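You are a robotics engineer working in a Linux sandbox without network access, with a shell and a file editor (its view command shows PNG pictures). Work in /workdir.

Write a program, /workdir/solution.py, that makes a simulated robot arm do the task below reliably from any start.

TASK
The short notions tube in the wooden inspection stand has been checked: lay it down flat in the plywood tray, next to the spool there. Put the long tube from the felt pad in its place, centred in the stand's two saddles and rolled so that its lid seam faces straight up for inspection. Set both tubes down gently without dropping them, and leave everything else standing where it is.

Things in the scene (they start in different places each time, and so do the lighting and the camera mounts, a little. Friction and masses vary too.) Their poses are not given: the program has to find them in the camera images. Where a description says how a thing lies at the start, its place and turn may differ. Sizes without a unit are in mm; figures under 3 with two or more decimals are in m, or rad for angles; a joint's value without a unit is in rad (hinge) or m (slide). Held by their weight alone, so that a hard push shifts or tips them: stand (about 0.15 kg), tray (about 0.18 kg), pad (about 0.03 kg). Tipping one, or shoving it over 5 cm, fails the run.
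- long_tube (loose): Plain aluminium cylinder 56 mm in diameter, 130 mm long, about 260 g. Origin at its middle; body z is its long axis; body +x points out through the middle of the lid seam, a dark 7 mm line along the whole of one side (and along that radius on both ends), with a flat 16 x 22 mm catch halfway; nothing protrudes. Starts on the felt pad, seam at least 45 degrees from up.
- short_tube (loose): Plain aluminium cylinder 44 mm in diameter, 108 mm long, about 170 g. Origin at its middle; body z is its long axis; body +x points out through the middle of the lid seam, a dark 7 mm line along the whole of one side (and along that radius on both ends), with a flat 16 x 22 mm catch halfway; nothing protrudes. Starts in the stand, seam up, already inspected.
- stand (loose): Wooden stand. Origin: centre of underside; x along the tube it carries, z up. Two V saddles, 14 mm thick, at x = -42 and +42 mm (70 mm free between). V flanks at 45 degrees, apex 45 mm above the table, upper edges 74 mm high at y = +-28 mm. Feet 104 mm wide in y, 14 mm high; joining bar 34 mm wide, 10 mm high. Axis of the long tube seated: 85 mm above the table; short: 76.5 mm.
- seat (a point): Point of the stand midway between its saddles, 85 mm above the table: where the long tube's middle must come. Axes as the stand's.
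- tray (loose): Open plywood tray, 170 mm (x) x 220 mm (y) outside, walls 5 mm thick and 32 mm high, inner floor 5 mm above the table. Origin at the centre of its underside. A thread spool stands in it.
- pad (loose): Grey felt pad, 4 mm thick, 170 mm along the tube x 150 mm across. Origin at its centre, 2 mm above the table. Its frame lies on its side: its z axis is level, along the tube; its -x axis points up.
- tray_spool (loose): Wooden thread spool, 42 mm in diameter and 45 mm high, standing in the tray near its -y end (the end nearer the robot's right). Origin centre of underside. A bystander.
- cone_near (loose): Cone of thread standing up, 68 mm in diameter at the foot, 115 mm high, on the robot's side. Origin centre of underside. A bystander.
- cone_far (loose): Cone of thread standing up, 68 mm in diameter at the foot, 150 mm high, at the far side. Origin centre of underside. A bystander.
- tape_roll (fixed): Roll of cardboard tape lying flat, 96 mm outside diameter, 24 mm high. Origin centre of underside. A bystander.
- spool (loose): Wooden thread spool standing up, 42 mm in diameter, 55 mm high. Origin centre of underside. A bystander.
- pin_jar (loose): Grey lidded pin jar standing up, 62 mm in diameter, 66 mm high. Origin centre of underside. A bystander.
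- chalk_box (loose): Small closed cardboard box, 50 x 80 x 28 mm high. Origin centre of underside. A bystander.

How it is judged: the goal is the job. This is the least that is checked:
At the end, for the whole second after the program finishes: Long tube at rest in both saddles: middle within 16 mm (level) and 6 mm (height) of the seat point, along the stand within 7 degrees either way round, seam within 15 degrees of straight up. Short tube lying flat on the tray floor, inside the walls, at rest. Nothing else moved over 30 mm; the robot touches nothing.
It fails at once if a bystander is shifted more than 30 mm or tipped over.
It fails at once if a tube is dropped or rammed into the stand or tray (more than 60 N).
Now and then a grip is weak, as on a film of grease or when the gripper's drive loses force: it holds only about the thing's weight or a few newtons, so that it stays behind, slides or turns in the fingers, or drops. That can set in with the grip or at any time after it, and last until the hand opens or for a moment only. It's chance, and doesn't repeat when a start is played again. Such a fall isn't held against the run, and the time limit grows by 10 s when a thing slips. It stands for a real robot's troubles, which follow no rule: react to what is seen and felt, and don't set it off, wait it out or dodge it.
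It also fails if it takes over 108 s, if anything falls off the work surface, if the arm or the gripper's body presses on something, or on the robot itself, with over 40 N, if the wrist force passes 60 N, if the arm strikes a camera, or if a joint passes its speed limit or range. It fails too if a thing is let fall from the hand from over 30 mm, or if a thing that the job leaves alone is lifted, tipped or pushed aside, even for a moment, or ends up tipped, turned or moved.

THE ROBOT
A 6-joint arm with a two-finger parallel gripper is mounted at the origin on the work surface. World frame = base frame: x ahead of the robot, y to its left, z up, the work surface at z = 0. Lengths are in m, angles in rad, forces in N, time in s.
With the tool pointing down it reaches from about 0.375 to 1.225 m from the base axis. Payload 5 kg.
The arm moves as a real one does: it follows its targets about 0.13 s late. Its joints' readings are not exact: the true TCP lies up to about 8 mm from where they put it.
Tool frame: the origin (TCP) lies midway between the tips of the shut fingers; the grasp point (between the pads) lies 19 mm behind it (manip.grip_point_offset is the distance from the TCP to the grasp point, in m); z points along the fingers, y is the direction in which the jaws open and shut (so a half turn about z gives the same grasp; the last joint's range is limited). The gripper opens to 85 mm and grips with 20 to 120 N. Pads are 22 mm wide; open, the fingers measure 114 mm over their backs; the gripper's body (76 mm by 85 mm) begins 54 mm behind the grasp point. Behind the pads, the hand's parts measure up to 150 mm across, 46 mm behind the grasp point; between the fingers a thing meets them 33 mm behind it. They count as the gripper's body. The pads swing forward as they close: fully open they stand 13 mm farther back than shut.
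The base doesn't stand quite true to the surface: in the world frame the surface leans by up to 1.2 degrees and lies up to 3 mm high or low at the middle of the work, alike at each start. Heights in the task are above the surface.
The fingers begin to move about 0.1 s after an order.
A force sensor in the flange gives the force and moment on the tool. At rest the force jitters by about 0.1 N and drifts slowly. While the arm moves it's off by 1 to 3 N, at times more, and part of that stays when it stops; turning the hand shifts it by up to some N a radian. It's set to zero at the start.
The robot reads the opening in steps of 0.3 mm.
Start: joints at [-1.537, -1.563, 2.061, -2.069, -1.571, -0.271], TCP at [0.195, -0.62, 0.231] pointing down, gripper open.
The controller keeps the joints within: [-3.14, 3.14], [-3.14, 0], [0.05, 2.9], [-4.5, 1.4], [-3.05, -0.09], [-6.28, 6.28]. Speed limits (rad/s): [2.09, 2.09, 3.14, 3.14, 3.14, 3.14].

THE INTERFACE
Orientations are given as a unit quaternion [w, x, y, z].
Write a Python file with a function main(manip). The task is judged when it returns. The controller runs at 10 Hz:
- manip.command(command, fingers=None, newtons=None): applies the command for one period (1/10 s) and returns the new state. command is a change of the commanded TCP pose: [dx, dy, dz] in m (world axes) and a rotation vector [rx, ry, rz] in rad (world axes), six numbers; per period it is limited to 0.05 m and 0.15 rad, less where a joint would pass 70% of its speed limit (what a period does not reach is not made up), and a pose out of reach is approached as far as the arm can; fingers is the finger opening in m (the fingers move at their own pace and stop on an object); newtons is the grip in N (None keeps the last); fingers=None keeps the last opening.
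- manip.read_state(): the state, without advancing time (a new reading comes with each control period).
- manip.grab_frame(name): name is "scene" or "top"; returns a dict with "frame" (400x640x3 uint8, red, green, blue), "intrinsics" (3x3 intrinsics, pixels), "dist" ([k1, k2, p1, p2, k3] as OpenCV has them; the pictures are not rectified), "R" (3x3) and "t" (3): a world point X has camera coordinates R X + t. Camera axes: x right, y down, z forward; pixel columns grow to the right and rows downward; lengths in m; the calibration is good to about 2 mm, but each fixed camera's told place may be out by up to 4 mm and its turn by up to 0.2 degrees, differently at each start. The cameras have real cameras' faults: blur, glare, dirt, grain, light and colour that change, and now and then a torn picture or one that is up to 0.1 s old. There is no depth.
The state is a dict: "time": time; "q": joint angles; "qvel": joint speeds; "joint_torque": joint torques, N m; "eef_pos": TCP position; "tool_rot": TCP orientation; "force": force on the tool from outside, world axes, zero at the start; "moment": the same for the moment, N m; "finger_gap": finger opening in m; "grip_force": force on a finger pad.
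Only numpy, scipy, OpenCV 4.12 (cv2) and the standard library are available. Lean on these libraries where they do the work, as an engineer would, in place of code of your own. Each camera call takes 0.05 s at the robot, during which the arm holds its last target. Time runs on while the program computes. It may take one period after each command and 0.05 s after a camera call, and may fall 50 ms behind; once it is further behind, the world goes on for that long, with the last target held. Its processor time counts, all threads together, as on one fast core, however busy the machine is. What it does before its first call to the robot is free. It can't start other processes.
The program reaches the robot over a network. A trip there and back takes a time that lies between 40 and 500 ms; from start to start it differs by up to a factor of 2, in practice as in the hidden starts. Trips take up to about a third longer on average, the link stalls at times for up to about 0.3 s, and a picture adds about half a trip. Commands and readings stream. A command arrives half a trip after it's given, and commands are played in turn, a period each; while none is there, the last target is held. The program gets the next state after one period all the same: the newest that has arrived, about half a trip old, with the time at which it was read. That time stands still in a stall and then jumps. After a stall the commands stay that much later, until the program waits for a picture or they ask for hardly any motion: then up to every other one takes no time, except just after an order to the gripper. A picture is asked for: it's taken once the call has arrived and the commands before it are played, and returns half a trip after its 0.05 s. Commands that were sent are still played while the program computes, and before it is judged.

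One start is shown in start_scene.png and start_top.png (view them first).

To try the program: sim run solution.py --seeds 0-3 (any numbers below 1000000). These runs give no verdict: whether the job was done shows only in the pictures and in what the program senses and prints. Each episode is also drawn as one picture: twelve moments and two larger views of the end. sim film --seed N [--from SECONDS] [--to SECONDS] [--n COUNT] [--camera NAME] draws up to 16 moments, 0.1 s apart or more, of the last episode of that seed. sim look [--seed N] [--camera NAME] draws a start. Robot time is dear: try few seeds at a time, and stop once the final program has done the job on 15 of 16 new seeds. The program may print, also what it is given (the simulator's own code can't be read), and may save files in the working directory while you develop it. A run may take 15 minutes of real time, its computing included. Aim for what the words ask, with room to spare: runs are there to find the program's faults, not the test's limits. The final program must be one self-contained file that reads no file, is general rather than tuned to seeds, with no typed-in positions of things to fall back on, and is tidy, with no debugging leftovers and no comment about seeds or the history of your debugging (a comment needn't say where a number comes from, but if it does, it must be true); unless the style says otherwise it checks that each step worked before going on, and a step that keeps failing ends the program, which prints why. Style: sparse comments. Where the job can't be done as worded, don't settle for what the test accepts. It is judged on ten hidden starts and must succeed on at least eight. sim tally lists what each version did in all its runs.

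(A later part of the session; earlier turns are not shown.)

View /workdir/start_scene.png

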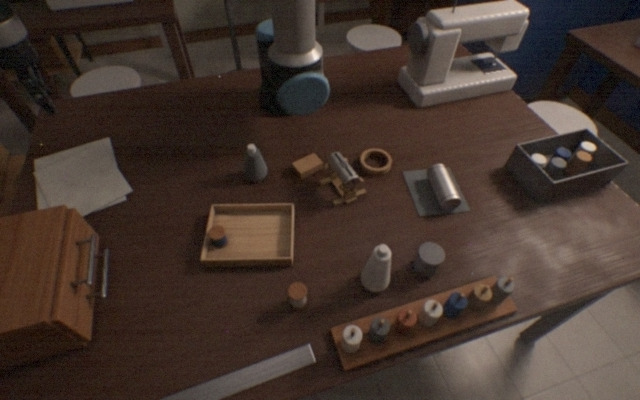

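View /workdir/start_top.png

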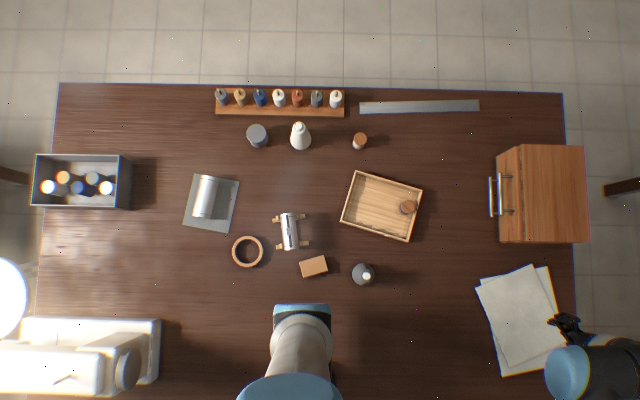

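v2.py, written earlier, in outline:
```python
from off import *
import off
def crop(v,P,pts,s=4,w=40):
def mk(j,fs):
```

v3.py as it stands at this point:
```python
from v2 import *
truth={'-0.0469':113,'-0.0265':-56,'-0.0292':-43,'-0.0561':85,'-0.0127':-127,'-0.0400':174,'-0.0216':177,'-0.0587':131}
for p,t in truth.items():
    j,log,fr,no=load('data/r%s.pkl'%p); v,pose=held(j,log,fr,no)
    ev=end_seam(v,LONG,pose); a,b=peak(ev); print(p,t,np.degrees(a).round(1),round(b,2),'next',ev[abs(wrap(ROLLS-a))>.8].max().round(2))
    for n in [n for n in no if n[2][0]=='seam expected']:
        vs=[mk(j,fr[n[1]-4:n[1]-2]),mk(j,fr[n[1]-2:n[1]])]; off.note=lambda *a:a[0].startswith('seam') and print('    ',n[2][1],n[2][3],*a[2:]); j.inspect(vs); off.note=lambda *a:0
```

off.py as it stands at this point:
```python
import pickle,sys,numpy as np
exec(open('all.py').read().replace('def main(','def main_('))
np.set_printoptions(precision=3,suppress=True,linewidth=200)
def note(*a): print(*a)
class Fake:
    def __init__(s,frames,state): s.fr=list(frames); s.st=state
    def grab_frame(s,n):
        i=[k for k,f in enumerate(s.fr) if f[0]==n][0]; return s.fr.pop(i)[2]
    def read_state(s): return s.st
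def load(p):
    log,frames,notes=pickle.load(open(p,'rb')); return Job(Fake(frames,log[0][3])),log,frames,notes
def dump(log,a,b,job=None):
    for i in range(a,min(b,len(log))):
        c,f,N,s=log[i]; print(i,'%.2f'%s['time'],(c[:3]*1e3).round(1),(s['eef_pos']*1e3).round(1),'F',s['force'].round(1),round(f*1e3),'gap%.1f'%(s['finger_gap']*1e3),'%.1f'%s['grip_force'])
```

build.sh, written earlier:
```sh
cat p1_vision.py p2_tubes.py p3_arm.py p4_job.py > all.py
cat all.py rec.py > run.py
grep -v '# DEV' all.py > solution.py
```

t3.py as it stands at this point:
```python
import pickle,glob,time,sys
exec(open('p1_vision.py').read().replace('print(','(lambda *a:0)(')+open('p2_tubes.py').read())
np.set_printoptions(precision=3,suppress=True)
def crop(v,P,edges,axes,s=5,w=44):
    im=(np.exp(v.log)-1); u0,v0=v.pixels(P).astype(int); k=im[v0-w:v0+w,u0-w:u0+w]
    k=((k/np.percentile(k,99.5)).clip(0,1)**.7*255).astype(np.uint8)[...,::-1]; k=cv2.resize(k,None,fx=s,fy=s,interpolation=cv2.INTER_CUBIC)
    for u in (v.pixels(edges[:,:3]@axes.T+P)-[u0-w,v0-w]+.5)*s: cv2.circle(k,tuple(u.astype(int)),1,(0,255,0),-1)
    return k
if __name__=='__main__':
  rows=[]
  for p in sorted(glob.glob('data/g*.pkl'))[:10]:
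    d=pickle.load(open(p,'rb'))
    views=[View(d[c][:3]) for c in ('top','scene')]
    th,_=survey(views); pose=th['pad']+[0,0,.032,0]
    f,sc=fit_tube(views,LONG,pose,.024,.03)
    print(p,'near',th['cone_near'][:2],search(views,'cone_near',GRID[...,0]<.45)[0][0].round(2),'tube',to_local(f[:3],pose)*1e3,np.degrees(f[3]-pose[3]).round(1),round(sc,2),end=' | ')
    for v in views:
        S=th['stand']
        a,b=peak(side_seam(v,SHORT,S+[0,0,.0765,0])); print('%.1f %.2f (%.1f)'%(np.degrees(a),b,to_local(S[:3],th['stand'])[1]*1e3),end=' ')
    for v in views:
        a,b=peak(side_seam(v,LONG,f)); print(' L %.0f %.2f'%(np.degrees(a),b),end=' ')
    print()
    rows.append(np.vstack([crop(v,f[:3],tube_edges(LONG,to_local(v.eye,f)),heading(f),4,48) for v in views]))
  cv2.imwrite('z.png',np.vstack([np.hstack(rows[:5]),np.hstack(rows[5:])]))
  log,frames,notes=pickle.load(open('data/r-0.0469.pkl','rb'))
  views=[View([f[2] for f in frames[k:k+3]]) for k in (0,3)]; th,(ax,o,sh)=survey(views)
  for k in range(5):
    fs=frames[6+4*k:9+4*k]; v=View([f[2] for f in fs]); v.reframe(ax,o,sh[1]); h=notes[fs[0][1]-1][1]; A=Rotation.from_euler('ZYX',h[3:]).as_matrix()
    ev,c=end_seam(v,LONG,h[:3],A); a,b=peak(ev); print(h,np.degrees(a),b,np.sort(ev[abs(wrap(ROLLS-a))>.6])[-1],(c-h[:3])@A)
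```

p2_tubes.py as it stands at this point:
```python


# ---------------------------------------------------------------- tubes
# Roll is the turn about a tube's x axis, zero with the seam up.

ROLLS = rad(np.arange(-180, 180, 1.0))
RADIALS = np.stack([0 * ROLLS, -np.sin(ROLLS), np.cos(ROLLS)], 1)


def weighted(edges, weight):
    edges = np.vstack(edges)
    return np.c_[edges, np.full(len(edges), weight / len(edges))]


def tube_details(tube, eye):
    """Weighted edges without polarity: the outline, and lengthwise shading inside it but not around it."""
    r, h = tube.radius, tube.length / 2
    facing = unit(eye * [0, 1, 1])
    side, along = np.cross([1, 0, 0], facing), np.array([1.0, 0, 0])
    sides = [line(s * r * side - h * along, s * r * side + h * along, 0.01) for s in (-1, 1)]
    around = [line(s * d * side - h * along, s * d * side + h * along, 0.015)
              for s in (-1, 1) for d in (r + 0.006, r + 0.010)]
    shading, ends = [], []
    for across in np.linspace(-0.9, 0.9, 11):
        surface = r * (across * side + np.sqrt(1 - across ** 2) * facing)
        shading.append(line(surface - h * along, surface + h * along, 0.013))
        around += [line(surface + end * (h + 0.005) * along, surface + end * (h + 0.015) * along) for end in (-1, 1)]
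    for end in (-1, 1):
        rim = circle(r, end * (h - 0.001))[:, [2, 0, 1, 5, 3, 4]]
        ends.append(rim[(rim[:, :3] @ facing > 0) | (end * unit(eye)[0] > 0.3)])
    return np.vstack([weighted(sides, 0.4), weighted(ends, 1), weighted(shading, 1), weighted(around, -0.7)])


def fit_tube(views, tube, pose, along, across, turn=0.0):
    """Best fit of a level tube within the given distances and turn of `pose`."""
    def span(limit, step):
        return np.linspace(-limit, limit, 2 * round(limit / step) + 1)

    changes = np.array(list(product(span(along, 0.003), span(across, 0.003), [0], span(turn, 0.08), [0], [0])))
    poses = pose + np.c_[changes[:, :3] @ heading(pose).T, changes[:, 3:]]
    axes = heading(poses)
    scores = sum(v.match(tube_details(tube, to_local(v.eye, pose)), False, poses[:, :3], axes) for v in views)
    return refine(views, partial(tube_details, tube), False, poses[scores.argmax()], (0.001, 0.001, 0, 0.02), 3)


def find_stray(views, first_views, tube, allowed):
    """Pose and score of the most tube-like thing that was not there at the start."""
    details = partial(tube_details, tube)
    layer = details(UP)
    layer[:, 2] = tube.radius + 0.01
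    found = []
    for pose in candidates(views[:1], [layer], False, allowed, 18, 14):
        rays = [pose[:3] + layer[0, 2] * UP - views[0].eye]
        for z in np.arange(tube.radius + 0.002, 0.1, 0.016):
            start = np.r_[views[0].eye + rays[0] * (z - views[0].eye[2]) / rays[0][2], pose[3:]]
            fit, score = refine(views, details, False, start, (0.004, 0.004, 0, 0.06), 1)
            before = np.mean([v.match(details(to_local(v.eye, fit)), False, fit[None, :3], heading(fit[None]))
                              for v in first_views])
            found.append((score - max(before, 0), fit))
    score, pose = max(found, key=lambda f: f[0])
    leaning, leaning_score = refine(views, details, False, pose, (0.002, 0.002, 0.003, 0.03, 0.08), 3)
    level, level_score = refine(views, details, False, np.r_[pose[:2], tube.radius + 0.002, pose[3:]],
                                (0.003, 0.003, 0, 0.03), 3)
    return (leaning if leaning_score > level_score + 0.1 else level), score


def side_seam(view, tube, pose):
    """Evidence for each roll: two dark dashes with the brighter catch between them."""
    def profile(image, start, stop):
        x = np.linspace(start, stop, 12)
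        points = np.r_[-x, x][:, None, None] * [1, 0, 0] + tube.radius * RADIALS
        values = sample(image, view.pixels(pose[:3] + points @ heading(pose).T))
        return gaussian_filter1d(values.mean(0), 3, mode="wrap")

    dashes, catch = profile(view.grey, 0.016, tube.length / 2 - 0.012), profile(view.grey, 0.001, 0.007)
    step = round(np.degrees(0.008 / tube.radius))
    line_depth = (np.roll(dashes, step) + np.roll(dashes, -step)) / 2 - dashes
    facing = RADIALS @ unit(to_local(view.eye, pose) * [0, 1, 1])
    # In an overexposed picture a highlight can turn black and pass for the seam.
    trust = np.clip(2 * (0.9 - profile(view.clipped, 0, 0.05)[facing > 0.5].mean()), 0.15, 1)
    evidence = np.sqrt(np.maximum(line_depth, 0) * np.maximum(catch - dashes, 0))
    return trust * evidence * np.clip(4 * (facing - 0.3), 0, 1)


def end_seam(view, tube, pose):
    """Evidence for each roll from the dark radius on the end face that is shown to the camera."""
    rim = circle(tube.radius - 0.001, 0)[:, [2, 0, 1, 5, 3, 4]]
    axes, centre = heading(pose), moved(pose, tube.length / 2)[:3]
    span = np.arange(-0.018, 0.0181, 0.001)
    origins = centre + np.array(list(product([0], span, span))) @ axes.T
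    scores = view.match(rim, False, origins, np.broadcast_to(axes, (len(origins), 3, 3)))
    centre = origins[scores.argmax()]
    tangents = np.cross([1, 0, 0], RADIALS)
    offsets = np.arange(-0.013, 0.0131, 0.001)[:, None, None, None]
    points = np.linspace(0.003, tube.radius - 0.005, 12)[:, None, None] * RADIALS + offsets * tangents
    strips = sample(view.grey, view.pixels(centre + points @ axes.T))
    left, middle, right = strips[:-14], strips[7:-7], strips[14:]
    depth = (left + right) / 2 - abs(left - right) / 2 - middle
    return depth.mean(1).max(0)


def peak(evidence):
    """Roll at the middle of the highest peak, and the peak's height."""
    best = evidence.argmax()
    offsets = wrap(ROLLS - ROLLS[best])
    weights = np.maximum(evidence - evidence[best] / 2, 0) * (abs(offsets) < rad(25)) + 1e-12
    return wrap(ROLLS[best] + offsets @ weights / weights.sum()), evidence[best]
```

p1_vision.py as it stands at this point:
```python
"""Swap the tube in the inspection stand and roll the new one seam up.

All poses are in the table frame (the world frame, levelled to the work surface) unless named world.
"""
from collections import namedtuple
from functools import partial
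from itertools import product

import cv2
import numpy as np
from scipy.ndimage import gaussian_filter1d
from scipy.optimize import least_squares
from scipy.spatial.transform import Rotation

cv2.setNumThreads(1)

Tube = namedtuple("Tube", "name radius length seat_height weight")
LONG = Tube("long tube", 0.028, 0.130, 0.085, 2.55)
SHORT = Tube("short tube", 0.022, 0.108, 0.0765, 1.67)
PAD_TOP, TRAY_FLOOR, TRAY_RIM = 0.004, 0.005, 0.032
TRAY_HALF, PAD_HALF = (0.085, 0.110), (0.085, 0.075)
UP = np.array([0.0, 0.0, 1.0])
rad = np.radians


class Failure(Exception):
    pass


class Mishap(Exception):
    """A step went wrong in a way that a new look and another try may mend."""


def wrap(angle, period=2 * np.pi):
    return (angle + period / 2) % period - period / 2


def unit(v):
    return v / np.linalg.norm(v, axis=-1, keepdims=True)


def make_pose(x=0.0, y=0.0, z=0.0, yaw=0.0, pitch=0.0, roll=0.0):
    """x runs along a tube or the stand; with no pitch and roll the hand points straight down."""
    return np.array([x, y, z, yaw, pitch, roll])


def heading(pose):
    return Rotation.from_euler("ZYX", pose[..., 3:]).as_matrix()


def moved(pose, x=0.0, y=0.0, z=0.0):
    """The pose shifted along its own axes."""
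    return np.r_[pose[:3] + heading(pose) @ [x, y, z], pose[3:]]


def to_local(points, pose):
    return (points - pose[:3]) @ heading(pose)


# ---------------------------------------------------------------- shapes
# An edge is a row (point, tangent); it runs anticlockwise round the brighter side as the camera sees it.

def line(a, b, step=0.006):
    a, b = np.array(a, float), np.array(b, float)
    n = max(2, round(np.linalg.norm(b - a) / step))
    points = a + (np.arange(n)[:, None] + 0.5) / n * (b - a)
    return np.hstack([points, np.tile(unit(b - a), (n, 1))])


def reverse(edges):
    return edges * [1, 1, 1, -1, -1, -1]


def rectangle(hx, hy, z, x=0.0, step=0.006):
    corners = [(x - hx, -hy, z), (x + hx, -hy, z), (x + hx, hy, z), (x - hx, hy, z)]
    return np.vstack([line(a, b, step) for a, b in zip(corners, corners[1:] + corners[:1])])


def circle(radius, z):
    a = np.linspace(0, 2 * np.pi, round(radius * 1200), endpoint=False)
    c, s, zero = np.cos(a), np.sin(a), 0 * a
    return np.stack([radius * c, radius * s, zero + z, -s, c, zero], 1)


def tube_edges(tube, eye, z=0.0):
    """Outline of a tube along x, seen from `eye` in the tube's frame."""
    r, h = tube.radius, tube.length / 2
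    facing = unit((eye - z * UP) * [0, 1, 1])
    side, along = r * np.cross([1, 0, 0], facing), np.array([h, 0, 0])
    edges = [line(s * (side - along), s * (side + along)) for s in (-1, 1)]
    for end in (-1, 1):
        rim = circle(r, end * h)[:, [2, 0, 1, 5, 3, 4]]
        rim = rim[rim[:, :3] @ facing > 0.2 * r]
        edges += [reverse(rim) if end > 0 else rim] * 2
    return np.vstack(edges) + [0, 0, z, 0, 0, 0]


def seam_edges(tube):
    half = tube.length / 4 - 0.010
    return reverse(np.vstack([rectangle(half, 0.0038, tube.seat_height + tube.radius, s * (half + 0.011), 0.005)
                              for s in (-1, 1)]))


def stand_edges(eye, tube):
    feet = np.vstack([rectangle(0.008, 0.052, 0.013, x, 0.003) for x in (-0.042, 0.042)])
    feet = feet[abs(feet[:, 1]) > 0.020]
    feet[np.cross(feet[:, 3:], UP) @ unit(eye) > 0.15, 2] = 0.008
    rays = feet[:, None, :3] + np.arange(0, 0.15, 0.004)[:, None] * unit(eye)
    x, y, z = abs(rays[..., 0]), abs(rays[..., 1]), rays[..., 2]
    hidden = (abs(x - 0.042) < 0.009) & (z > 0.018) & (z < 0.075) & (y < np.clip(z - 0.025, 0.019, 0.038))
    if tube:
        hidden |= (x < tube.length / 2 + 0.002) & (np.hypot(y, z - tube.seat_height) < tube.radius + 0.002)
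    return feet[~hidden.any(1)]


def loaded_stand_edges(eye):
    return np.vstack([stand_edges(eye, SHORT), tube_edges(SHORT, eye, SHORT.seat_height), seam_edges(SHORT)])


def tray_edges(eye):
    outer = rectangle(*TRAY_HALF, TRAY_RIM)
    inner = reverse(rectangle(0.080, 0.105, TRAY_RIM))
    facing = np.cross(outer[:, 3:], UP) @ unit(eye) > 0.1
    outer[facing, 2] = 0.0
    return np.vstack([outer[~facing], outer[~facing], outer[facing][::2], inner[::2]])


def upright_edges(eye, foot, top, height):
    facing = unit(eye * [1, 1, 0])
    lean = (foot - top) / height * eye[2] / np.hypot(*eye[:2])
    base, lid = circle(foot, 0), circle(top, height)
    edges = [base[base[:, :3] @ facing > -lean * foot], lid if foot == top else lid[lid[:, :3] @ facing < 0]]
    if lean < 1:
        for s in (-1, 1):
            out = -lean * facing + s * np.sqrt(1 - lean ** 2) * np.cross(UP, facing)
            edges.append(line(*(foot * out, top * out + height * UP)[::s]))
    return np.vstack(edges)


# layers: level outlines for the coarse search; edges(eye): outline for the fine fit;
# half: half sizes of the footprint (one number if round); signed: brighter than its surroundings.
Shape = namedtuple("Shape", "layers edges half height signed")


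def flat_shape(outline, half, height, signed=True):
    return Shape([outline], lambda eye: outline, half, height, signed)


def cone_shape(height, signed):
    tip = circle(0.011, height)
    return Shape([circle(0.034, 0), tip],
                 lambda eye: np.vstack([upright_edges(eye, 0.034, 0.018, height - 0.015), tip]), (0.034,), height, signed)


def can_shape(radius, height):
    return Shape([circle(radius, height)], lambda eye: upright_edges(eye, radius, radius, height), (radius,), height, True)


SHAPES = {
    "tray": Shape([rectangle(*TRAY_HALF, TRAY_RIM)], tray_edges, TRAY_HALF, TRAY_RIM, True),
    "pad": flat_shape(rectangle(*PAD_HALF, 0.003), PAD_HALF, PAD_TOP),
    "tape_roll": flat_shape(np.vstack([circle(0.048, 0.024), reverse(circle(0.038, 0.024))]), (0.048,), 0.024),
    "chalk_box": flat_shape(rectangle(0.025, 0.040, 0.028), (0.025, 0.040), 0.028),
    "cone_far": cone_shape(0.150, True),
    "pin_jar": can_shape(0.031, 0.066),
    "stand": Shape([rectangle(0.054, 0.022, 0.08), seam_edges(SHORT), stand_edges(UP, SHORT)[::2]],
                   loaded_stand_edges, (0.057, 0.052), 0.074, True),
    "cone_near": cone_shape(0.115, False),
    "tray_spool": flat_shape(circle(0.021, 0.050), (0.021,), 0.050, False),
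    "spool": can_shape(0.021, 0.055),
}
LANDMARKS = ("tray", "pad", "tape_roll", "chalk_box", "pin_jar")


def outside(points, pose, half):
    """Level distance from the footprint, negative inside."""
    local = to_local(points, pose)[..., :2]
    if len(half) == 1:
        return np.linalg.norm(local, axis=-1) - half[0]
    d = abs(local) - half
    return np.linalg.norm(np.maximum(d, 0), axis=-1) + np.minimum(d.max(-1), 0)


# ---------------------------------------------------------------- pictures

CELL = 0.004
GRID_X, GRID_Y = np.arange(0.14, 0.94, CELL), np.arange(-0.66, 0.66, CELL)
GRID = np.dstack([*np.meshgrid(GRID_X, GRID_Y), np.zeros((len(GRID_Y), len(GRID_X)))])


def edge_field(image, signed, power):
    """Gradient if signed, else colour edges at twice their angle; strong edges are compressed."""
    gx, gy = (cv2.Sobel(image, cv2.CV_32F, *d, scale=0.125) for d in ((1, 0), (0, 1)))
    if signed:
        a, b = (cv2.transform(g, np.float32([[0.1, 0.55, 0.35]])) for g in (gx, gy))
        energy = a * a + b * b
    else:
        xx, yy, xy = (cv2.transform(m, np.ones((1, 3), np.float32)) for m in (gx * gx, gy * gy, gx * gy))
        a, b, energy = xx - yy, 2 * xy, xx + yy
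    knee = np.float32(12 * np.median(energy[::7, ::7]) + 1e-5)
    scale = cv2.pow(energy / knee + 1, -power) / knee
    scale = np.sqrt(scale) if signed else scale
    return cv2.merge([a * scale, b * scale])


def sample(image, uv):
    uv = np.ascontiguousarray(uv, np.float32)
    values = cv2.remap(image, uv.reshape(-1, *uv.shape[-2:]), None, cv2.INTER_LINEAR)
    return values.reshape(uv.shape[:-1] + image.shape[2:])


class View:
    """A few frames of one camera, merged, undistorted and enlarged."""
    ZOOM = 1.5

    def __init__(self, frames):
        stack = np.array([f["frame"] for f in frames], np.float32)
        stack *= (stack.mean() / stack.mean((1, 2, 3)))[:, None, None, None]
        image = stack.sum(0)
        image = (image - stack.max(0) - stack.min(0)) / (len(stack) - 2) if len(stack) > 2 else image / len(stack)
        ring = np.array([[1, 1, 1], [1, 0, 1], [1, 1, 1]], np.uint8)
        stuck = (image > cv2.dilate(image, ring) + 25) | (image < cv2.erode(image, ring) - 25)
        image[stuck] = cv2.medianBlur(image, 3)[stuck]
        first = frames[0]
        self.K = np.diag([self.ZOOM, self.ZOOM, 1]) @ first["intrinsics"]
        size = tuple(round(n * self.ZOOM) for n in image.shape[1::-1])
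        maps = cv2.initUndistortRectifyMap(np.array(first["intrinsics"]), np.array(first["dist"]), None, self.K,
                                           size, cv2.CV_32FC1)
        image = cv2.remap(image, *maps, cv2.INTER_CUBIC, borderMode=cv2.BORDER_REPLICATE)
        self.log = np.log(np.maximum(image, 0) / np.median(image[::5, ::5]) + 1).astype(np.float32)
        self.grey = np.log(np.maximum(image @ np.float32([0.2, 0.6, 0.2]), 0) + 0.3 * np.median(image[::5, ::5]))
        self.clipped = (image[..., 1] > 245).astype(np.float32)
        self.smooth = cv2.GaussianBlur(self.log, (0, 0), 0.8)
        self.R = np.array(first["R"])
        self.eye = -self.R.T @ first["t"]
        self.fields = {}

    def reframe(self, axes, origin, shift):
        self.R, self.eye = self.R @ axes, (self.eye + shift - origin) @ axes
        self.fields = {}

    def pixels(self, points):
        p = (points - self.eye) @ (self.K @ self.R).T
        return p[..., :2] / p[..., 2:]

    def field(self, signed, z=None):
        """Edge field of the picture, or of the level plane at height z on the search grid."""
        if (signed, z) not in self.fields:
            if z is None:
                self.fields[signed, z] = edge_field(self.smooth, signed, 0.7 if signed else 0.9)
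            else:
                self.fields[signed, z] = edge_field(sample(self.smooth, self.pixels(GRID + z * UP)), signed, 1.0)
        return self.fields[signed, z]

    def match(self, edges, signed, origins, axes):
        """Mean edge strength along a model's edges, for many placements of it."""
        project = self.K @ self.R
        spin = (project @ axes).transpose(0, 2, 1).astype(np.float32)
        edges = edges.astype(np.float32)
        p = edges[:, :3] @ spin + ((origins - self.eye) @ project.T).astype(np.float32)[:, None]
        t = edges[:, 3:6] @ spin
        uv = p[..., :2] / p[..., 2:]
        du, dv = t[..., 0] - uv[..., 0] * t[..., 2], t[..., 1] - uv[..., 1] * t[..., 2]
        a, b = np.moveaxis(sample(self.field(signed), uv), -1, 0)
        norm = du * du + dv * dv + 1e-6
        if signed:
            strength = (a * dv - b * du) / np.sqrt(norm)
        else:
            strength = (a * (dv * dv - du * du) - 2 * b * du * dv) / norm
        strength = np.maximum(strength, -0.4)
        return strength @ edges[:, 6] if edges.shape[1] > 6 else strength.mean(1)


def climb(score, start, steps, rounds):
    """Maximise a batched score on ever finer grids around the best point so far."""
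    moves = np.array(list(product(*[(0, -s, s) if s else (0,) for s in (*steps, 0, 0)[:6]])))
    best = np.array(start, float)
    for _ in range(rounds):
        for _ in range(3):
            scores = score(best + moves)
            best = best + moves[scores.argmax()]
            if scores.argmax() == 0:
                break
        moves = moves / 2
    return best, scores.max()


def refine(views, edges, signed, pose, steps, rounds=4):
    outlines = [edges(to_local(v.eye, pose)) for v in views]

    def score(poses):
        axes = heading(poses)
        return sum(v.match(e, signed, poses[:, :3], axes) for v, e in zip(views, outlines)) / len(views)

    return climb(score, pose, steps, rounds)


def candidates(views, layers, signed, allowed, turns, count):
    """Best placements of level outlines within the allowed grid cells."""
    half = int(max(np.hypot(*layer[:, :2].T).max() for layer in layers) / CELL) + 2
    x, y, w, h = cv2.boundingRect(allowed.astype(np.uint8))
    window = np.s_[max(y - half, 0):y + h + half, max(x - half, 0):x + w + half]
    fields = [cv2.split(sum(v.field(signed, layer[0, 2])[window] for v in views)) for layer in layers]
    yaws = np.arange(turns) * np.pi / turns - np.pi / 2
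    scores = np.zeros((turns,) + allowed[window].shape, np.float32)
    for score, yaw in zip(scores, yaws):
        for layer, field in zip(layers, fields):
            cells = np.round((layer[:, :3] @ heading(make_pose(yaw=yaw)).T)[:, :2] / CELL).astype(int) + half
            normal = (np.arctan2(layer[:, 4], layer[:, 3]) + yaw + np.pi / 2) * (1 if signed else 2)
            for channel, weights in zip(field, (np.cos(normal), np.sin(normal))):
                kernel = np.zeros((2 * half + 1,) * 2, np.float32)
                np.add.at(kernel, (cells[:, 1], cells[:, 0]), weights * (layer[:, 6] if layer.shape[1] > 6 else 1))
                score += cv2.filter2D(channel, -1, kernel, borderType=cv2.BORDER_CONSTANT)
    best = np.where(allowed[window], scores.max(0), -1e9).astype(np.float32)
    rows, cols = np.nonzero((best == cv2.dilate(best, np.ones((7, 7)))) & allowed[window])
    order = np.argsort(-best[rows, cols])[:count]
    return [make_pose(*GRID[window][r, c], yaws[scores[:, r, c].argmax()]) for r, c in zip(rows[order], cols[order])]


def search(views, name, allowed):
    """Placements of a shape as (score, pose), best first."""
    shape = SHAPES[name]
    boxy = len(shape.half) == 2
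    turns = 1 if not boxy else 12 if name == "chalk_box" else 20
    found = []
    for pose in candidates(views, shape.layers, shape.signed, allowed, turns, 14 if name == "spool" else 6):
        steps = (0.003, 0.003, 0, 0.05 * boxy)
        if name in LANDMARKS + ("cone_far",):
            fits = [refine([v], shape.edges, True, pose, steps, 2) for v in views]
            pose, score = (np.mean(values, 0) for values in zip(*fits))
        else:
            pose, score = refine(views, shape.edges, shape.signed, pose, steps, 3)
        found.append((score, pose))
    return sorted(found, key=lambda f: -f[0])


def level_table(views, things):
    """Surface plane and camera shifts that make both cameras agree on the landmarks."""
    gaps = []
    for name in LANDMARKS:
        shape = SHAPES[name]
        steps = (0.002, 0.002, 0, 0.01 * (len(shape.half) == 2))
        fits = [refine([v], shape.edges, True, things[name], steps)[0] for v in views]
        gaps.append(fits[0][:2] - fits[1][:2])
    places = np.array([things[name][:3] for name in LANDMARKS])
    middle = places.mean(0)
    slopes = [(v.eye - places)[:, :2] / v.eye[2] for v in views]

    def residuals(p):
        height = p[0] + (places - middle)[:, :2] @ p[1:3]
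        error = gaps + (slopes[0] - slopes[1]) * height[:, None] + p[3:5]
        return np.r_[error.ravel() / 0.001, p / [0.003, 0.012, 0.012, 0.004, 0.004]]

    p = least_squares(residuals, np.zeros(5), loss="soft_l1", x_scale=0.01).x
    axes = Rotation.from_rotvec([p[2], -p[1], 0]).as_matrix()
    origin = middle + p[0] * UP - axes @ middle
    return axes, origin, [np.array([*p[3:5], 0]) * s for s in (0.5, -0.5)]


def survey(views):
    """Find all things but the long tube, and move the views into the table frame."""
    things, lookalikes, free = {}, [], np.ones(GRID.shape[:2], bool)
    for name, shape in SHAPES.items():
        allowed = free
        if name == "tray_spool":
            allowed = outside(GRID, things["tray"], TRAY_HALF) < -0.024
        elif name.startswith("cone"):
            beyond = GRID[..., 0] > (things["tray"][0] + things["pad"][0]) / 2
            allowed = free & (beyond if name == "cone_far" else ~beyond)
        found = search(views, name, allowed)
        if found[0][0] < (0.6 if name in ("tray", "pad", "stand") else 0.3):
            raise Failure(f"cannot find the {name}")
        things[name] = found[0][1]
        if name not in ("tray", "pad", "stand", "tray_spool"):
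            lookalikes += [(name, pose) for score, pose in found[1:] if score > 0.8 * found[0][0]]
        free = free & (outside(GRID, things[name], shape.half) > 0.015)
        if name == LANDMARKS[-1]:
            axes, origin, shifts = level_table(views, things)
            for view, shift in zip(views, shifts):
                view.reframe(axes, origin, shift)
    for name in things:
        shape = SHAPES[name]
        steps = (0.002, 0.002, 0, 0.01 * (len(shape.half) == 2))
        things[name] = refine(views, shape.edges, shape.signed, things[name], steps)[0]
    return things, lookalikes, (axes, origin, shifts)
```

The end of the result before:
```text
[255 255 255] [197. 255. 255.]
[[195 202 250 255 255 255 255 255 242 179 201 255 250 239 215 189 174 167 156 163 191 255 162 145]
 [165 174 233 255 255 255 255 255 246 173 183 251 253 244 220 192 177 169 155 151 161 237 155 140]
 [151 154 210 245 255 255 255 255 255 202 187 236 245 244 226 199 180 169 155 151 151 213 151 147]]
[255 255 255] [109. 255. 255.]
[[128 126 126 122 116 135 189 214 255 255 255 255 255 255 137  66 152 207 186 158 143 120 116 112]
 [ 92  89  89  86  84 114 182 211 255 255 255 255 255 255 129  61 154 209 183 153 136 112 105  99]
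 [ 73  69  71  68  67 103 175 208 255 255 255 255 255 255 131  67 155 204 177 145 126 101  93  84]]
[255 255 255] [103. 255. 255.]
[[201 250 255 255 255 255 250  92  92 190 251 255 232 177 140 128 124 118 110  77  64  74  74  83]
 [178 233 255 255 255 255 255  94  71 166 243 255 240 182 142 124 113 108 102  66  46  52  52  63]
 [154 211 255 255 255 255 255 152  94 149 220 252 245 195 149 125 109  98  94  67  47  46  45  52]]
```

```bash
cd /workdir; python3 - <<'E'
from v2 import *
import glob
for p in sorted(glob.glob('data/r*.pkl')):
    j,log,fr,no=load(p)
    for n in [n for n in no if n[2][0]=='seam expected']:
        f=fr[n[1]-4][2]['frame']; u,v=(j.first_views[0].pixels(j.seat(LONG)[:3])/1.5).astype(int)
        k=f[v-20:v+20,u-9:u+9]; near=cv2.dilate((k>250).astype(np.uint8),np.ones((3,3),np.uint8))>0
        print(p,np.median(f),np.sort(k[near])[:30:2])
E
```

```text
data/r-0.0127.pkl 200.0 [0 0 0 0 0 0 0 0 0 0 0 0 0 0 0]
data/r-0.0127.pkl 200.0 [  2   3   3  10  10  12  12  13 109 131 131 131 131 133 134]
data/r-0.0127.pkl 199.0 [  2   2  12  13  13  14 105 131 131 134 134 134 134 134 135]
data/r-0.0216.pkl 93.0 [161 165 166 167 170 170 171 172 174 175 178 179 181 182 183]
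data/r-0.0216.pkl 93.0 [ 92 100 102 104 107 110 111 116 117 118 119 119 121 124 125]
data/r-0.0216.pkl 94.0 [ 92 108 109 112 118 122 130 136 137 140 143 146 147 149 151]
data/r-0.0265.pkl 110.0 [ 85  87  87  91  92  93  94  96  98 102 103 103 104 108 112]
data/r-0.0265.pkl 110.0 [ 93 102 112 122 135 138 142 146 158 162 162 164 166 167 169]
data/r-0.0292.pkl 117.0 [104 117 152 152 155 156 157 158 160 161 163 164 166 170 172]
data/r-0.0292.pkl 122.0 [61 65 67 67 68 69 71 72 73 87 89 90 94 96 99]
data/r-0.0400.pkl 114.0 [125 147 172 173 174 177 179 181 183 183 186 187 188 189 190]
data/r-0.0400.pkl 110.0 [ 71  73  73  77  83  90  92  93  94  96 100 100 101 102 104]
data/r-0.0469.pkl 111.0 [ 57  90 126 133 153 161 162 163 164 167 180 181 188 193 196]
data/r-0.0469.pkl 110.0 [ 69  91 102 117 121 124 131 135 152 154 161 171 175 179 184]
data/r-0.0469.pkl 112.0 [ 52  65  75  82  94  99 112 124 128 130 140 151 155 158 163]
data/r-0.0561.pkl 122.0 [ 89 145 148 155 174 178 182 183 184 186 188 188 189 189 192]
data/r-0.0561.pkl 122.0 [134 154 163 174 177 177 178 178 179 183 184 186 187 188 189]
data/r-0.0587.pkl 80.0 [118 126 136 151 157 181 188 199 207 210 211 211 214 215 216]
data/r-0.0587.pkl 78.0 [ 92  96 103 110 118 120 126 129 133 134 135 137 142 143 144]
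data/r-0.0587.pkl 84.0 [ 74  81  83  92  94  95  99 101 102 102 104 107 109 114 118]
```

```bash
cd /workdir; python3 - <<'E'
s=open('p2_tubes.py').read()
a=s.index('    # In an overexposed'); b=s.index('    evidence = np.sqrt')
s=s[:a]+s[b:]
s=s.replace("trust * evidence","evidence").replace("def profile(image, start, stop)","def profile(start, stop)").replace("sample(image, view","sample(view.grey, view").replace("profile(view.grey, ","profile(")
open('p2_tubes.py','w').write(s)
s=open('p1_vision.py').read()
s=s.replace("        self.clipped = (image[..., 1] > 245).astype(np.float32)\n","")
s=s.replace('''        stack = np.array([f["frame"] for f in frames], np.float32)
''','''        stack = np.array([f["frame"] for f in frames], np.float32)
        for frame in stack:  # the brightest glints come out black
            frame[(frame < 20) & (cv2.dilate(frame, np.ones((3, 3))) > 250)] = 255
''')
open('p1_vision.py','w').write(s)
E
sh build.sh; python3 v3.py | grep -A3 -- -0.0127
cat > inj.py <<'E'

_cmd=_Rec.command
def _inj(s,c,fingers=None,newtons=None):
    d=s.__dict__; d.setdefault('k',0); d.setdefault('n',0); d.setdefault('left',0)
    if s.log:
        on=s.log[-1][3]['grip_force']>10 and s.log[-1][3]['finger_gap']>.03
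        if on and s.n==0: s.k+=1
        s.n=s.n+1 if on else 0
        if on and (s.k,s.n) in PLAN: s.left=3; s.g=s.log[-1][3]['finger_gap']+.006; print('INJECT',s.log[-1][3]['time'],s.log[-1][3]['eef_pos'].round(3))
    if s.left: s.left-=1; fingers=s.g
    return _cmd(s,c,fingers,newtons)
_Rec.command=_inj
E
(cat run.py inj.py; echo "PLAN={(1,11),(3,18)}") > runi.py; sim run runi.py --seeds 14-15 | cut -c1-330
```

```text
-0.0127 -127 -129.1 0.43 next 0.03
     -102.2 61.2 seen 62.9 0.12 [(61.4, 0.03), (63.5, 0.09)]
     0.0 17.4 seen 16.1 0.86 [(17.5, 0.27), (15.4, 0.6)]
     0.0 1.7 seen 1.6 0.74 [(2.6, 0.14), (1.3, 0.61)]
seed 14: stopped at 30.27 s: the force at the wrist passed 60 N (30.27 s, 1.53 s of it while the program computed)
  peaks (forces smoothed over 0.04 s; joint_speed as a share of its limit): {'wrist_N': 64.24, 'joint_speed': 0.46}
  printed:
    2.3 stand moved [-1.1  0.5  0. ] -0.4 1.43
    2.4 things {'tray': [0.57, -0.28, -0.26], 'pad': [0.54, -0.0, 0.27], 'stand': [0.45, 0.23, 0.12]} 1 [ 0.537 -0.004  0.032  0.257  0.     0.   ] 1.32
    15.2 bias [ 0.3 -2.1 -2.3]
    15.2 step stow_short
    INJECT 17.2667 [0.451 0.229 0.087]
    the short tube slipped from the fingers
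    22.2 stand moved [0. 0. 0.] -0.4 1.5
    22.8 locate [(array([0.445, 0.238, 0.076, 0.151, 0.   , 0.   ]), np.float32(0.46)), (array([0.465, 0.073, 0.024, 0.229, 0.   , 0.   ]), np.float32(1.41))]
    22.8 step stow_short
    INJECT 29.5667 [ 0.564 -0.251  0.083]
    rec data/r-0.0478.pkl
seed 15: ran (63.56 s, 1.85 s of it while the program computed)
  peaks (forces smoothed over 0.04 s; joint_speed as a share of its limit): {'wrist_N': 34.98, 'joint_speed': 0.46}
  printed:
    2.6 stand moved [2.2 0.2 0. ] -0.4 1.43
    2.6 things {'tray': [0.58, 0.1, 0.21], 'pad': [0.65, -0.15, -0.1], 'stand': [0.49, 0.3, -0.1]} 1 [ 0.657 -0.171  0.032 -0.121  0.     0.   ] 1.19
    16.6 bias [-0.2 -2.4 -0.9]
    16.6 step stow_short
    INJECT 18.8167 [0.488 0.293 0.09 ]
    the short tube slipped from the fingers
    24.5 stand moved [0. 0. 0.] -0.4 1.53
    25.1 locate [(array([ 0.49 ,  0.303,  0.076, -0.057,  0.   ,  0.   ]), np.float32(0.58)), (array([0.576, 0.035, 0.024, 0.556, 0.   , 0.   ]), np.float32(1.09))]
    25.1 step fetch_long
    31.4 held seam 161.7 0.43
    31.4 tilts [-55.  60.]
    37.0 seated [-0.   0.3  4.3] -51.0
    40.3 stand moved [-0.8 -3.1  0. ] 0.4 1.39
    40.3 long in stand [1.6 1.9 0. ] -1.4 1.21
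    40.3 seam expected 110.9 seen 68.6 0.06 [(15.1, 0.02), (68.6, 0.06)]
    40.3 short in tray [-13.7 -74.6  -3. ] 1.24
    40.3 step roll_long
    40.3 tilts [-55.  60.]
    INJECT 45.9833 [0.485 0.298 0.08 ]
    48.3 seated [-0.8 -0.   8.4] -55.0
    51.4 stand moved [ -0.6 -11.4   0. ] -0.4 1.35
    51.4 long in stand [0.5 2.3 0. ] -4.0 1.14
    51.4 seam expected 0.0 seen 14.2 1.25 [(14.9, 0.8), (12.9, 0.47)]
    51.4 short in tray [-13.7 -74.6  -3. ] 1.22
    51.4 step roll_long
    51.4 tilts [-55.  60.]
    58.5 seated [-0.2 -0.   0.9] -7.0
    62.1 stand moved [ 0.7 10.4  0. ] 1.0 1.32
    62.2 long in stand [-1.4  0.8  0. ] -1.7 1.22
    62.2 seam expected 0.0 seen 4.2 1.23 [(5.3, 0.69), (2.6, 0.56)]
    62.2 short in tray [-13.7 -74.6  -3. ] 1.22
    62.2 step None
    Done: the short tube is in the tray, the long tube's seam 4 degrees from up.
    rec data/r-0.0218.pkl
seed 14 drawn, picture: /workdir/pics/film_22_14.png
seed 15 drawn, picture: /workdir/pics/film_22_15.png
2 run
```

View /workdir/pics/film_22_14.png

View /workdir/pics/film_22_15.png

```bash
cd /workdir; python3 - <<'E'
from off import *
for p,ws in (('-0.0478',[(16.8,18.6),(29,31)]),('-0.0218',[(18.4,20),(45.3,49)])):
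  log,fr,no=pickle.load(open('data/r%s.pkl'%p,'rb'))
  t=np.array([l[3]['time'] for l in log])
  for a,b in ws: print(); dump(log,np.searchsorted(t,a),np.searchsorted(t,b))
E
```

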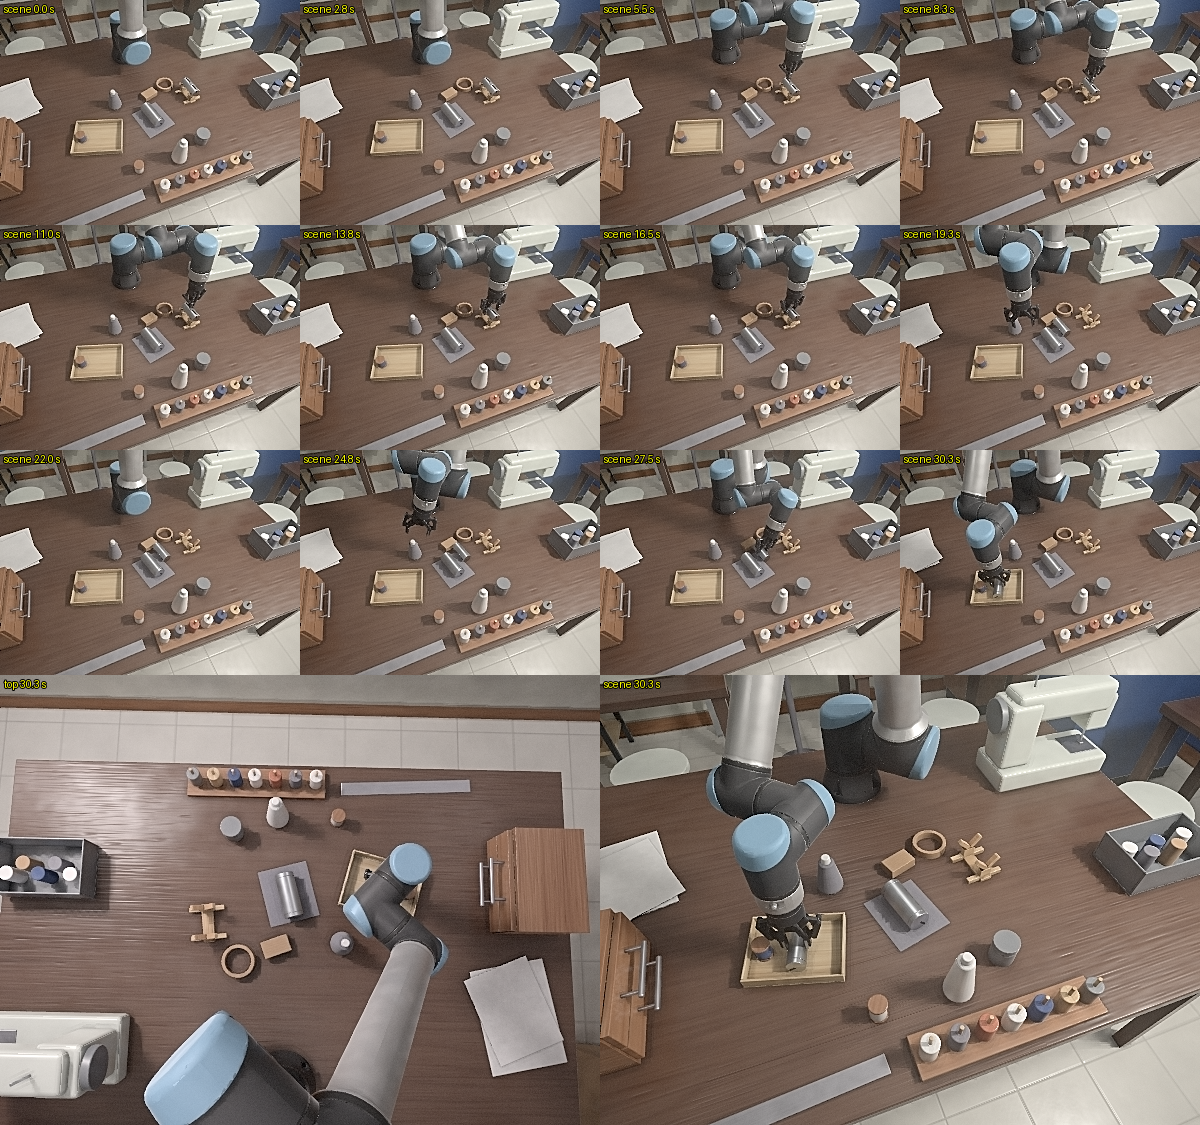

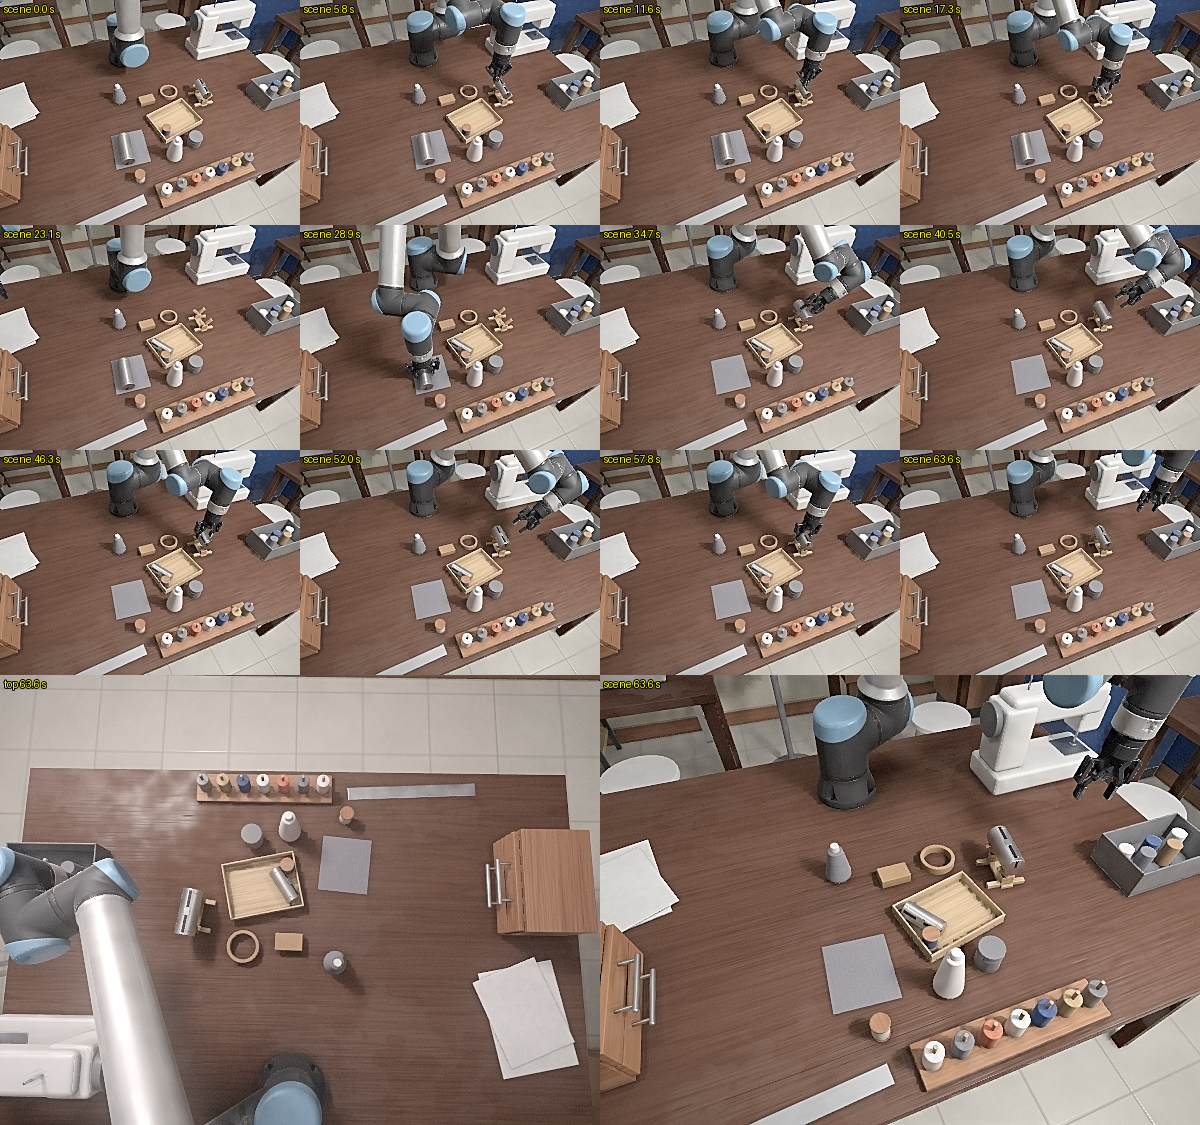

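```text

144 16.88 [ 0.2 -1.5 10.1] [450.5 232.   59.9] F [ 0.6 -0.3 -1.4] 0 gap43.1 25.6
145 16.99 [ 1.5 -7.2  8.9] [450.4 231.9  64.6] F [ 0.4  0.1 -2. ] 0 gap43.1 25.6
146 17.08 [  3.4 -15.8   6.4] [450.3 231.9  70.8] F [ 0.4  0.5 -2.5] 0 gap43.1 25.6
147 17.19 [  5.4 -24.3   3.8] [450.4 231.1  80.4] F [ 0.4  1.2 -2. ] 0 gap43.1 25.6
148 17.27 [  7.  -31.4   1.3] [450.9 228.7  87.4] F [-0.5  1.6 -1.3] 0 gap43.1 25.6
149 17.39 [  7.6 -34.2  -0. ] [453.5 217.1  97.6] F [ 0.9  3.  -1. ] 49 gap43.1 25.6
150 17.49 [  7.6 -34.2  -0. ] [457.6 199.  103.2] F [-0.5  1.9 -1.7] 49 gap43.1 25.6
151 17.58 [  7.6 -34.2  -0. ] [463.  175.6 106.2] F [-1.4  0.2 -1.9] 49 gap43.1 25.6
152 17.69 [  7.6 -34.2  -0. ] [470.7 142.1 107.6] F [0.9 1.8 0.8] 0 gap48.4 0.0
153 17.79 [  7.6 -34.2  -0. ] [478.3 108.7 107.9] F [-0.3  1.6 -0.7] 0 gap49.0 0.0
154 17.88 [  7.6 -34.2  -0. ] [485.2  77.6 107.9] F [-1.7  0.8 -0.2] 0 gap49.0 0.0
155 17.98 [  7.6 -34.2  -0. ] [492.2  46.4 107.8] F [1.5 1.1 0.2] 0 gap45.4 0.0
156 18.09 [  7.6 -34.2  -0. ] [501.1   6.6 107.8] F [ 2.2  0.2 -1.4] 0 gap28.2 0.0
157 18.19 [0. 0. 0.] [508.7 -27.5 107.8] F [ 0.9  0.6 -0.9] 68 gap13.4 0.0
158 18.29 [0. 0. 0.] [516.3 -61.7 107.8] F [-0.9  0.5  0.2] 68 gap0.3 0.0
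159 18.39 [0. 0. 0.] [523.8 -95.5 107.8] F [ 1.2 -2.7 -1.3] 68 gap0.0 0.0
160 18.49 [-0.  -0.   1.9] [ 527.8 -115.2  107.8] F [ 1.1 -1.  -0.1] 68 gap5.9 0.0
161 18.59 [-0.1 -0.   5.6] [ 528.6 -120.2  107.6] F [ 0.4  0.3 -0.7] 68 gap20.8 0.0

250 29.07 [ 10.3 -32.8  -0.1] [ 519.6 -109.6   99.6] F [-1.7  0.4 -1.1] 0 gap43.1 30.7
251 29.18 [  9.3 -29.3  -3.8] [ 530.7 -145.2   99.6] F [ 1.7 -0.9 -1.1] 0 gap43.1 30.7
252 29.27 [  7.  -21.6  -9.6] [ 540.1 -175.3   99.4] F [ 1.2 -0.4 -1.1] 0 gap43.1 30.7
253 29.38 [  4.5 -13.3 -12.3] [ 550.8 -209.1   97.6] F [ 0.1  0.1 -2. ] 0 gap43.1 30.7
254 29.48 [  1.9  -5.1 -13.8] [ 558.4 -233.3   92.3] F [ 1.  -2.2  0.3] 0 gap43.1 30.7
255 29.57 [  0.4  -0.5 -11.4] [ 564.  -251.4   83.4] F [ 1.5 -1.3 -0.5] 0 gap43.1 30.7
256 29.68 [ 0.1  0.  -7.2] [ 568. -264.   70.] F [ 1.  -0.2 -0.6] 49 gap43.1 30.7
257 29.77 [ 0.1  0.  -6. ] [ 569.4 -268.5   57.5] F [ 1.1 -0.1 -1.9] 49 gap43.1 30.7
258 29.87 [ 0.1  0.  -5.9] [ 569.8 -269.6   48.5] F [ 0.1 -0.7  0.3] 49 gap46.6 0.0
259 29.98 [ 0.1  0.  -5. ] [ 570.1 -269.9   40.7] F [0.1 0.4 0.1] 0 gap49.0 0.0
260 30.07 [ 0.1  0.  -3.5] [ 570.3 -269.9   34.5] F [ 0.6  0.8 -0.6] 0 gap49.0 0.0
261 30.17 [ 0.  0. -2.] [ 570.3 -269.9   29.3] F [ 0.7 -0.2 -0.1] 0 gap45.4 0.0

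157 18.43 [ 0.5 -1.4 10.1] [486.1 297.4  61.5] F [-2.  -0.8 -2.5] 0 gap43.1 25.7
158 18.52 [ 3.  -6.7  8.9] [486.  297.4  65.8] F [-1.9 -0.5 -3. ] 0 gap43.1 25.7
159 18.62 [  6.9 -14.6   6.5] [485.9 297.3  72.9] F [-2.8  0.3 -2.6] 0 gap43.1 25.7
160 18.71 [ 10.7 -22.4   4. ] [486.1 296.8  80.3] F [-2.4  0.2 -1.8] 0 gap43.1 25.7
161 18.82 [ 13.9 -29.    1.5] [487.7 293.1  90.4] F [-2.9  1.4 -1.5] 0 gap43.1 25.7
162 18.93 [ 15.1 -31.6   0.2] [492.7 282.7  98.9] F [-5.3  2.5 -1.7] 49 gap43.1 25.7
163 19.02 [ 14.4 -30.   -1.5] [501.  265.4 104.5] F [-4.3  1.2 -2. ] 49 gap43.1 25.7
164 19.12 [ 11.9 -24.5  -7.7] [512.8 241.2 107.7] F [-4.7  1.4 -2.2] 49 gap43.1 25.7
165 19.23 [  8.2 -16.6 -13. ] [527.  212.2 109. ] F [-4.8 -1.8  0.4] 0 gap48.7 0.0
166 19.33 [  4.5  -8.7 -14.6] [542.8 179.7 108.4] F [-2.9  0.6  1.4] 0 gap49.0 0.0
167 19.41 [  1.4  -2.3 -14.5] [552.7 159.1 105.3] F [-2.  -0.9  1.4] 0 gap49.0 0.0
168 19.53 [ 0.2  0.  -9.9] [565.8 132.1  94. ] F [-1.6 -1.3  0.4] 0 gap40.7 0.0
169 19.60 [ 0.1  0.  -6.1] [570.4 122.4  85.4] F [-2.5 -0.8 -0.1] 0 gap30.9 0.0
170 19.73 [0. 0. 0.] [575.3 112.3  66.6] F [-3.7 -1.7 -0. ] 68 gap10.7 0.0
171 19.82 [0. 0. 0.] [576.3 110.4  55.6] F [-3.7 -1.   0.9] 68 gap0.3 0.0
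172 19.93 [0. 0. 0.] [576.5 109.9  46.6] F [-3.2 -0.9  0.2] 68 gap0.0 0.0

390 45.38 [-0.2 -1.3 -0.8] [486.  306.8  84.2] F [-2.6 -2.2 -1.4] 0 gap55.2 26.8
391 45.47 [-0.2 -1.4 -0.7] [485.8 305.9  83.4] F [-2.1 -1.6 -1.1] 0 gap55.2 26.8
392 45.59 [-0.2 -1.5 -0.6] [485.6 304.4  82.2] F [-2.  -0.1 -2.2] 0 gap55.2 26.9
393 45.69 [-0.2 -1.5 -0.4] [485.4 302.9  81.4] F [-2.6 -1.2 -2.3] 0 gap55.2 27.0
394 45.79 [-0.3 -1.6 -0.2] [485.2 301.4  80.8] F [-2.6 -1.5 -2.4] 0 gap55.2 27.0
395 45.88 [-0.3 -1.6 -0.1] [485.  300.   80.3] F [-2.  -1.2 -2.1] 0 gap55.2 27.0
396 45.98 [-0.3 -1.6  0.1] [484.8 298.4  79.9] F [-2.5 -0.7 -3.1] 0 gap55.2 27.0
397 46.08 [-0.3 -1.6  0.2] [484.6 296.7  79.7] F [-2.1  0.1 -2.9] 61 gap55.2 27.1
398 46.18 [-0.3 -1.5  0.4] [484.3 295.1  79.7] F [-2.3 -0.8 -2.9] 61 gap55.2 27.1
399 46.27 [-0.3 -1.5  0.5] [484.1 293.7  79.8] F [-3.1  0.1 -2.5] 61 gap55.8 9.8
400 46.38 [-0.3 -1.4  0.7] [484.  292.   80.2] F [-2.4  0.2 -0.3] 0 gap61.2 0.0
401 46.48 [-0.2 -1.3  0.8] [483.7 290.3  80.7] F [-1.7  1.1 -0.2] 0 gap61.2 0.6
402 46.58 [-0.2 -1.3  1. ] [483.5 289.   81.4] F [-2.3  3.1 -2. ] 0 gap60.0 1.1
403 46.68 [-0.2 -1.1  0.8] [483.2 287.4  82.2] F [-2.7  0.6 -3.6] 0 gap53.8 26.4
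404 46.79 [-0.2 -0.8  0. ] [482.6 285.8  82.9] F [-2.7 -1.  -3.9] 0 gap53.8 26.5
405 46.89 [-0.1 -0.5 -0.8] [482.4 284.6  83.8] F [-1.7 -0.4 -3.3] 0 gap53.8 26.5
406 46.99 [-0.  -0.3 -1.1] [482.3 283.7  84.5] F [-2.7 -0.6 -3.6] 0 gap53.8 26.5
407 47.08 [ 0.  -0.1 -1.2] [482.3 283.1  84.5] F [-1.9 -0.3 -3.5] 0 gap53.8 26.6
408 47.18 [ 0.   0.  -0.6] [482.4 282.7  83.9] F [-3.1 -0.2 -3.7] 0 gap53.8 26.6
409 47.28 [ 0.   0.  -0.1] [482.5 282.6  83. ] F [-2.7 -0.5 -3.1] 0 gap53.8 26.7
410 47.38 [0. 0. 0.] [482.7 282.5  82.3] F [-5.9 -0.3 11.2] 0 gap53.8 27.9
411 47.48 [0. 0. 0.] [482.8 282.5  82.2] F [-8.4 -0.4 16.5] 0 gap53.8 28.5
412 47.59 [0. 0. 0.] [482.9 282.5  82.2] F [-8.9 -0.3 17.2] 0 gap53.8 28.5
413 47.69 [0. 0. 0.] [482.9 282.5  82.2] F [-8.6 -0.3 17. ] 0 gap53.8 28.5
414 47.79 [0. 0. 0.] [482.9 282.5  82.2] F [-8.5 -0.4 17. ] 0 gap53.8 28.5
415 47.89 [ 0.   0.  -0.5] [482.8 282.5  82.2] F [-8.4 -0.5 17. ] 0 gap53.8 28.5
416 47.99 [ 0.   0.  -0.5] [482.9 282.5  82.2] F [-8.5 -0.3 17.1] 0 gap53.8 28.5
417 48.08 [ 0.  0. -0.] [482.9 282.5  82.1] F [-9.8 -0.6 20.8] 0 gap53.8 28.9
418 48.19 [ 0.   0.  -0.1] [482.9 282.5  81.9] F [-12.2  -0.5  29. ] 0 gap53.8 29.9
419 48.27 [-0.  -0.   1.4] [483.  282.5  81.9] F [-12.2  -1.3  32. ] 0 gap53.8 30.2
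420 48.39 [0. 0. 0.] [483.2 282.5  81.8] F [-12.5  -1.4  33.1] 0 gap53.8 30.3
421 48.48 [0. 0. 0.] [483.1 282.5  82. ] F [-9.1 -2.  23.2] 0 gap53.8 29.1
422 48.59 [0. 0. 0.] [483.  282.5  82.3] F [-4.  -2.1  9.8] 55 gap53.8 27.7
423 48.69 [0. 0. 0.] [483.  282.5  82.3] F [-2.8 -1.2  7.9] 57 gap53.8 27.6
424 48.79 [0. 0. 0.] [483.  282.4  82.3] F [-1.8 -2.5  3.5] 60 gap54.9 7.9
425 48.89 [0. 0. 0.] [482.9 282.4  82.1] F [-3.1 -1.  -0.8] 78 gap56.7 0.0
426 48.98 [0. 0. 0.] [482.6 282.4  81.9] F [-2.9 -0.8 -0.6] 78 gap59.1 0.0
```

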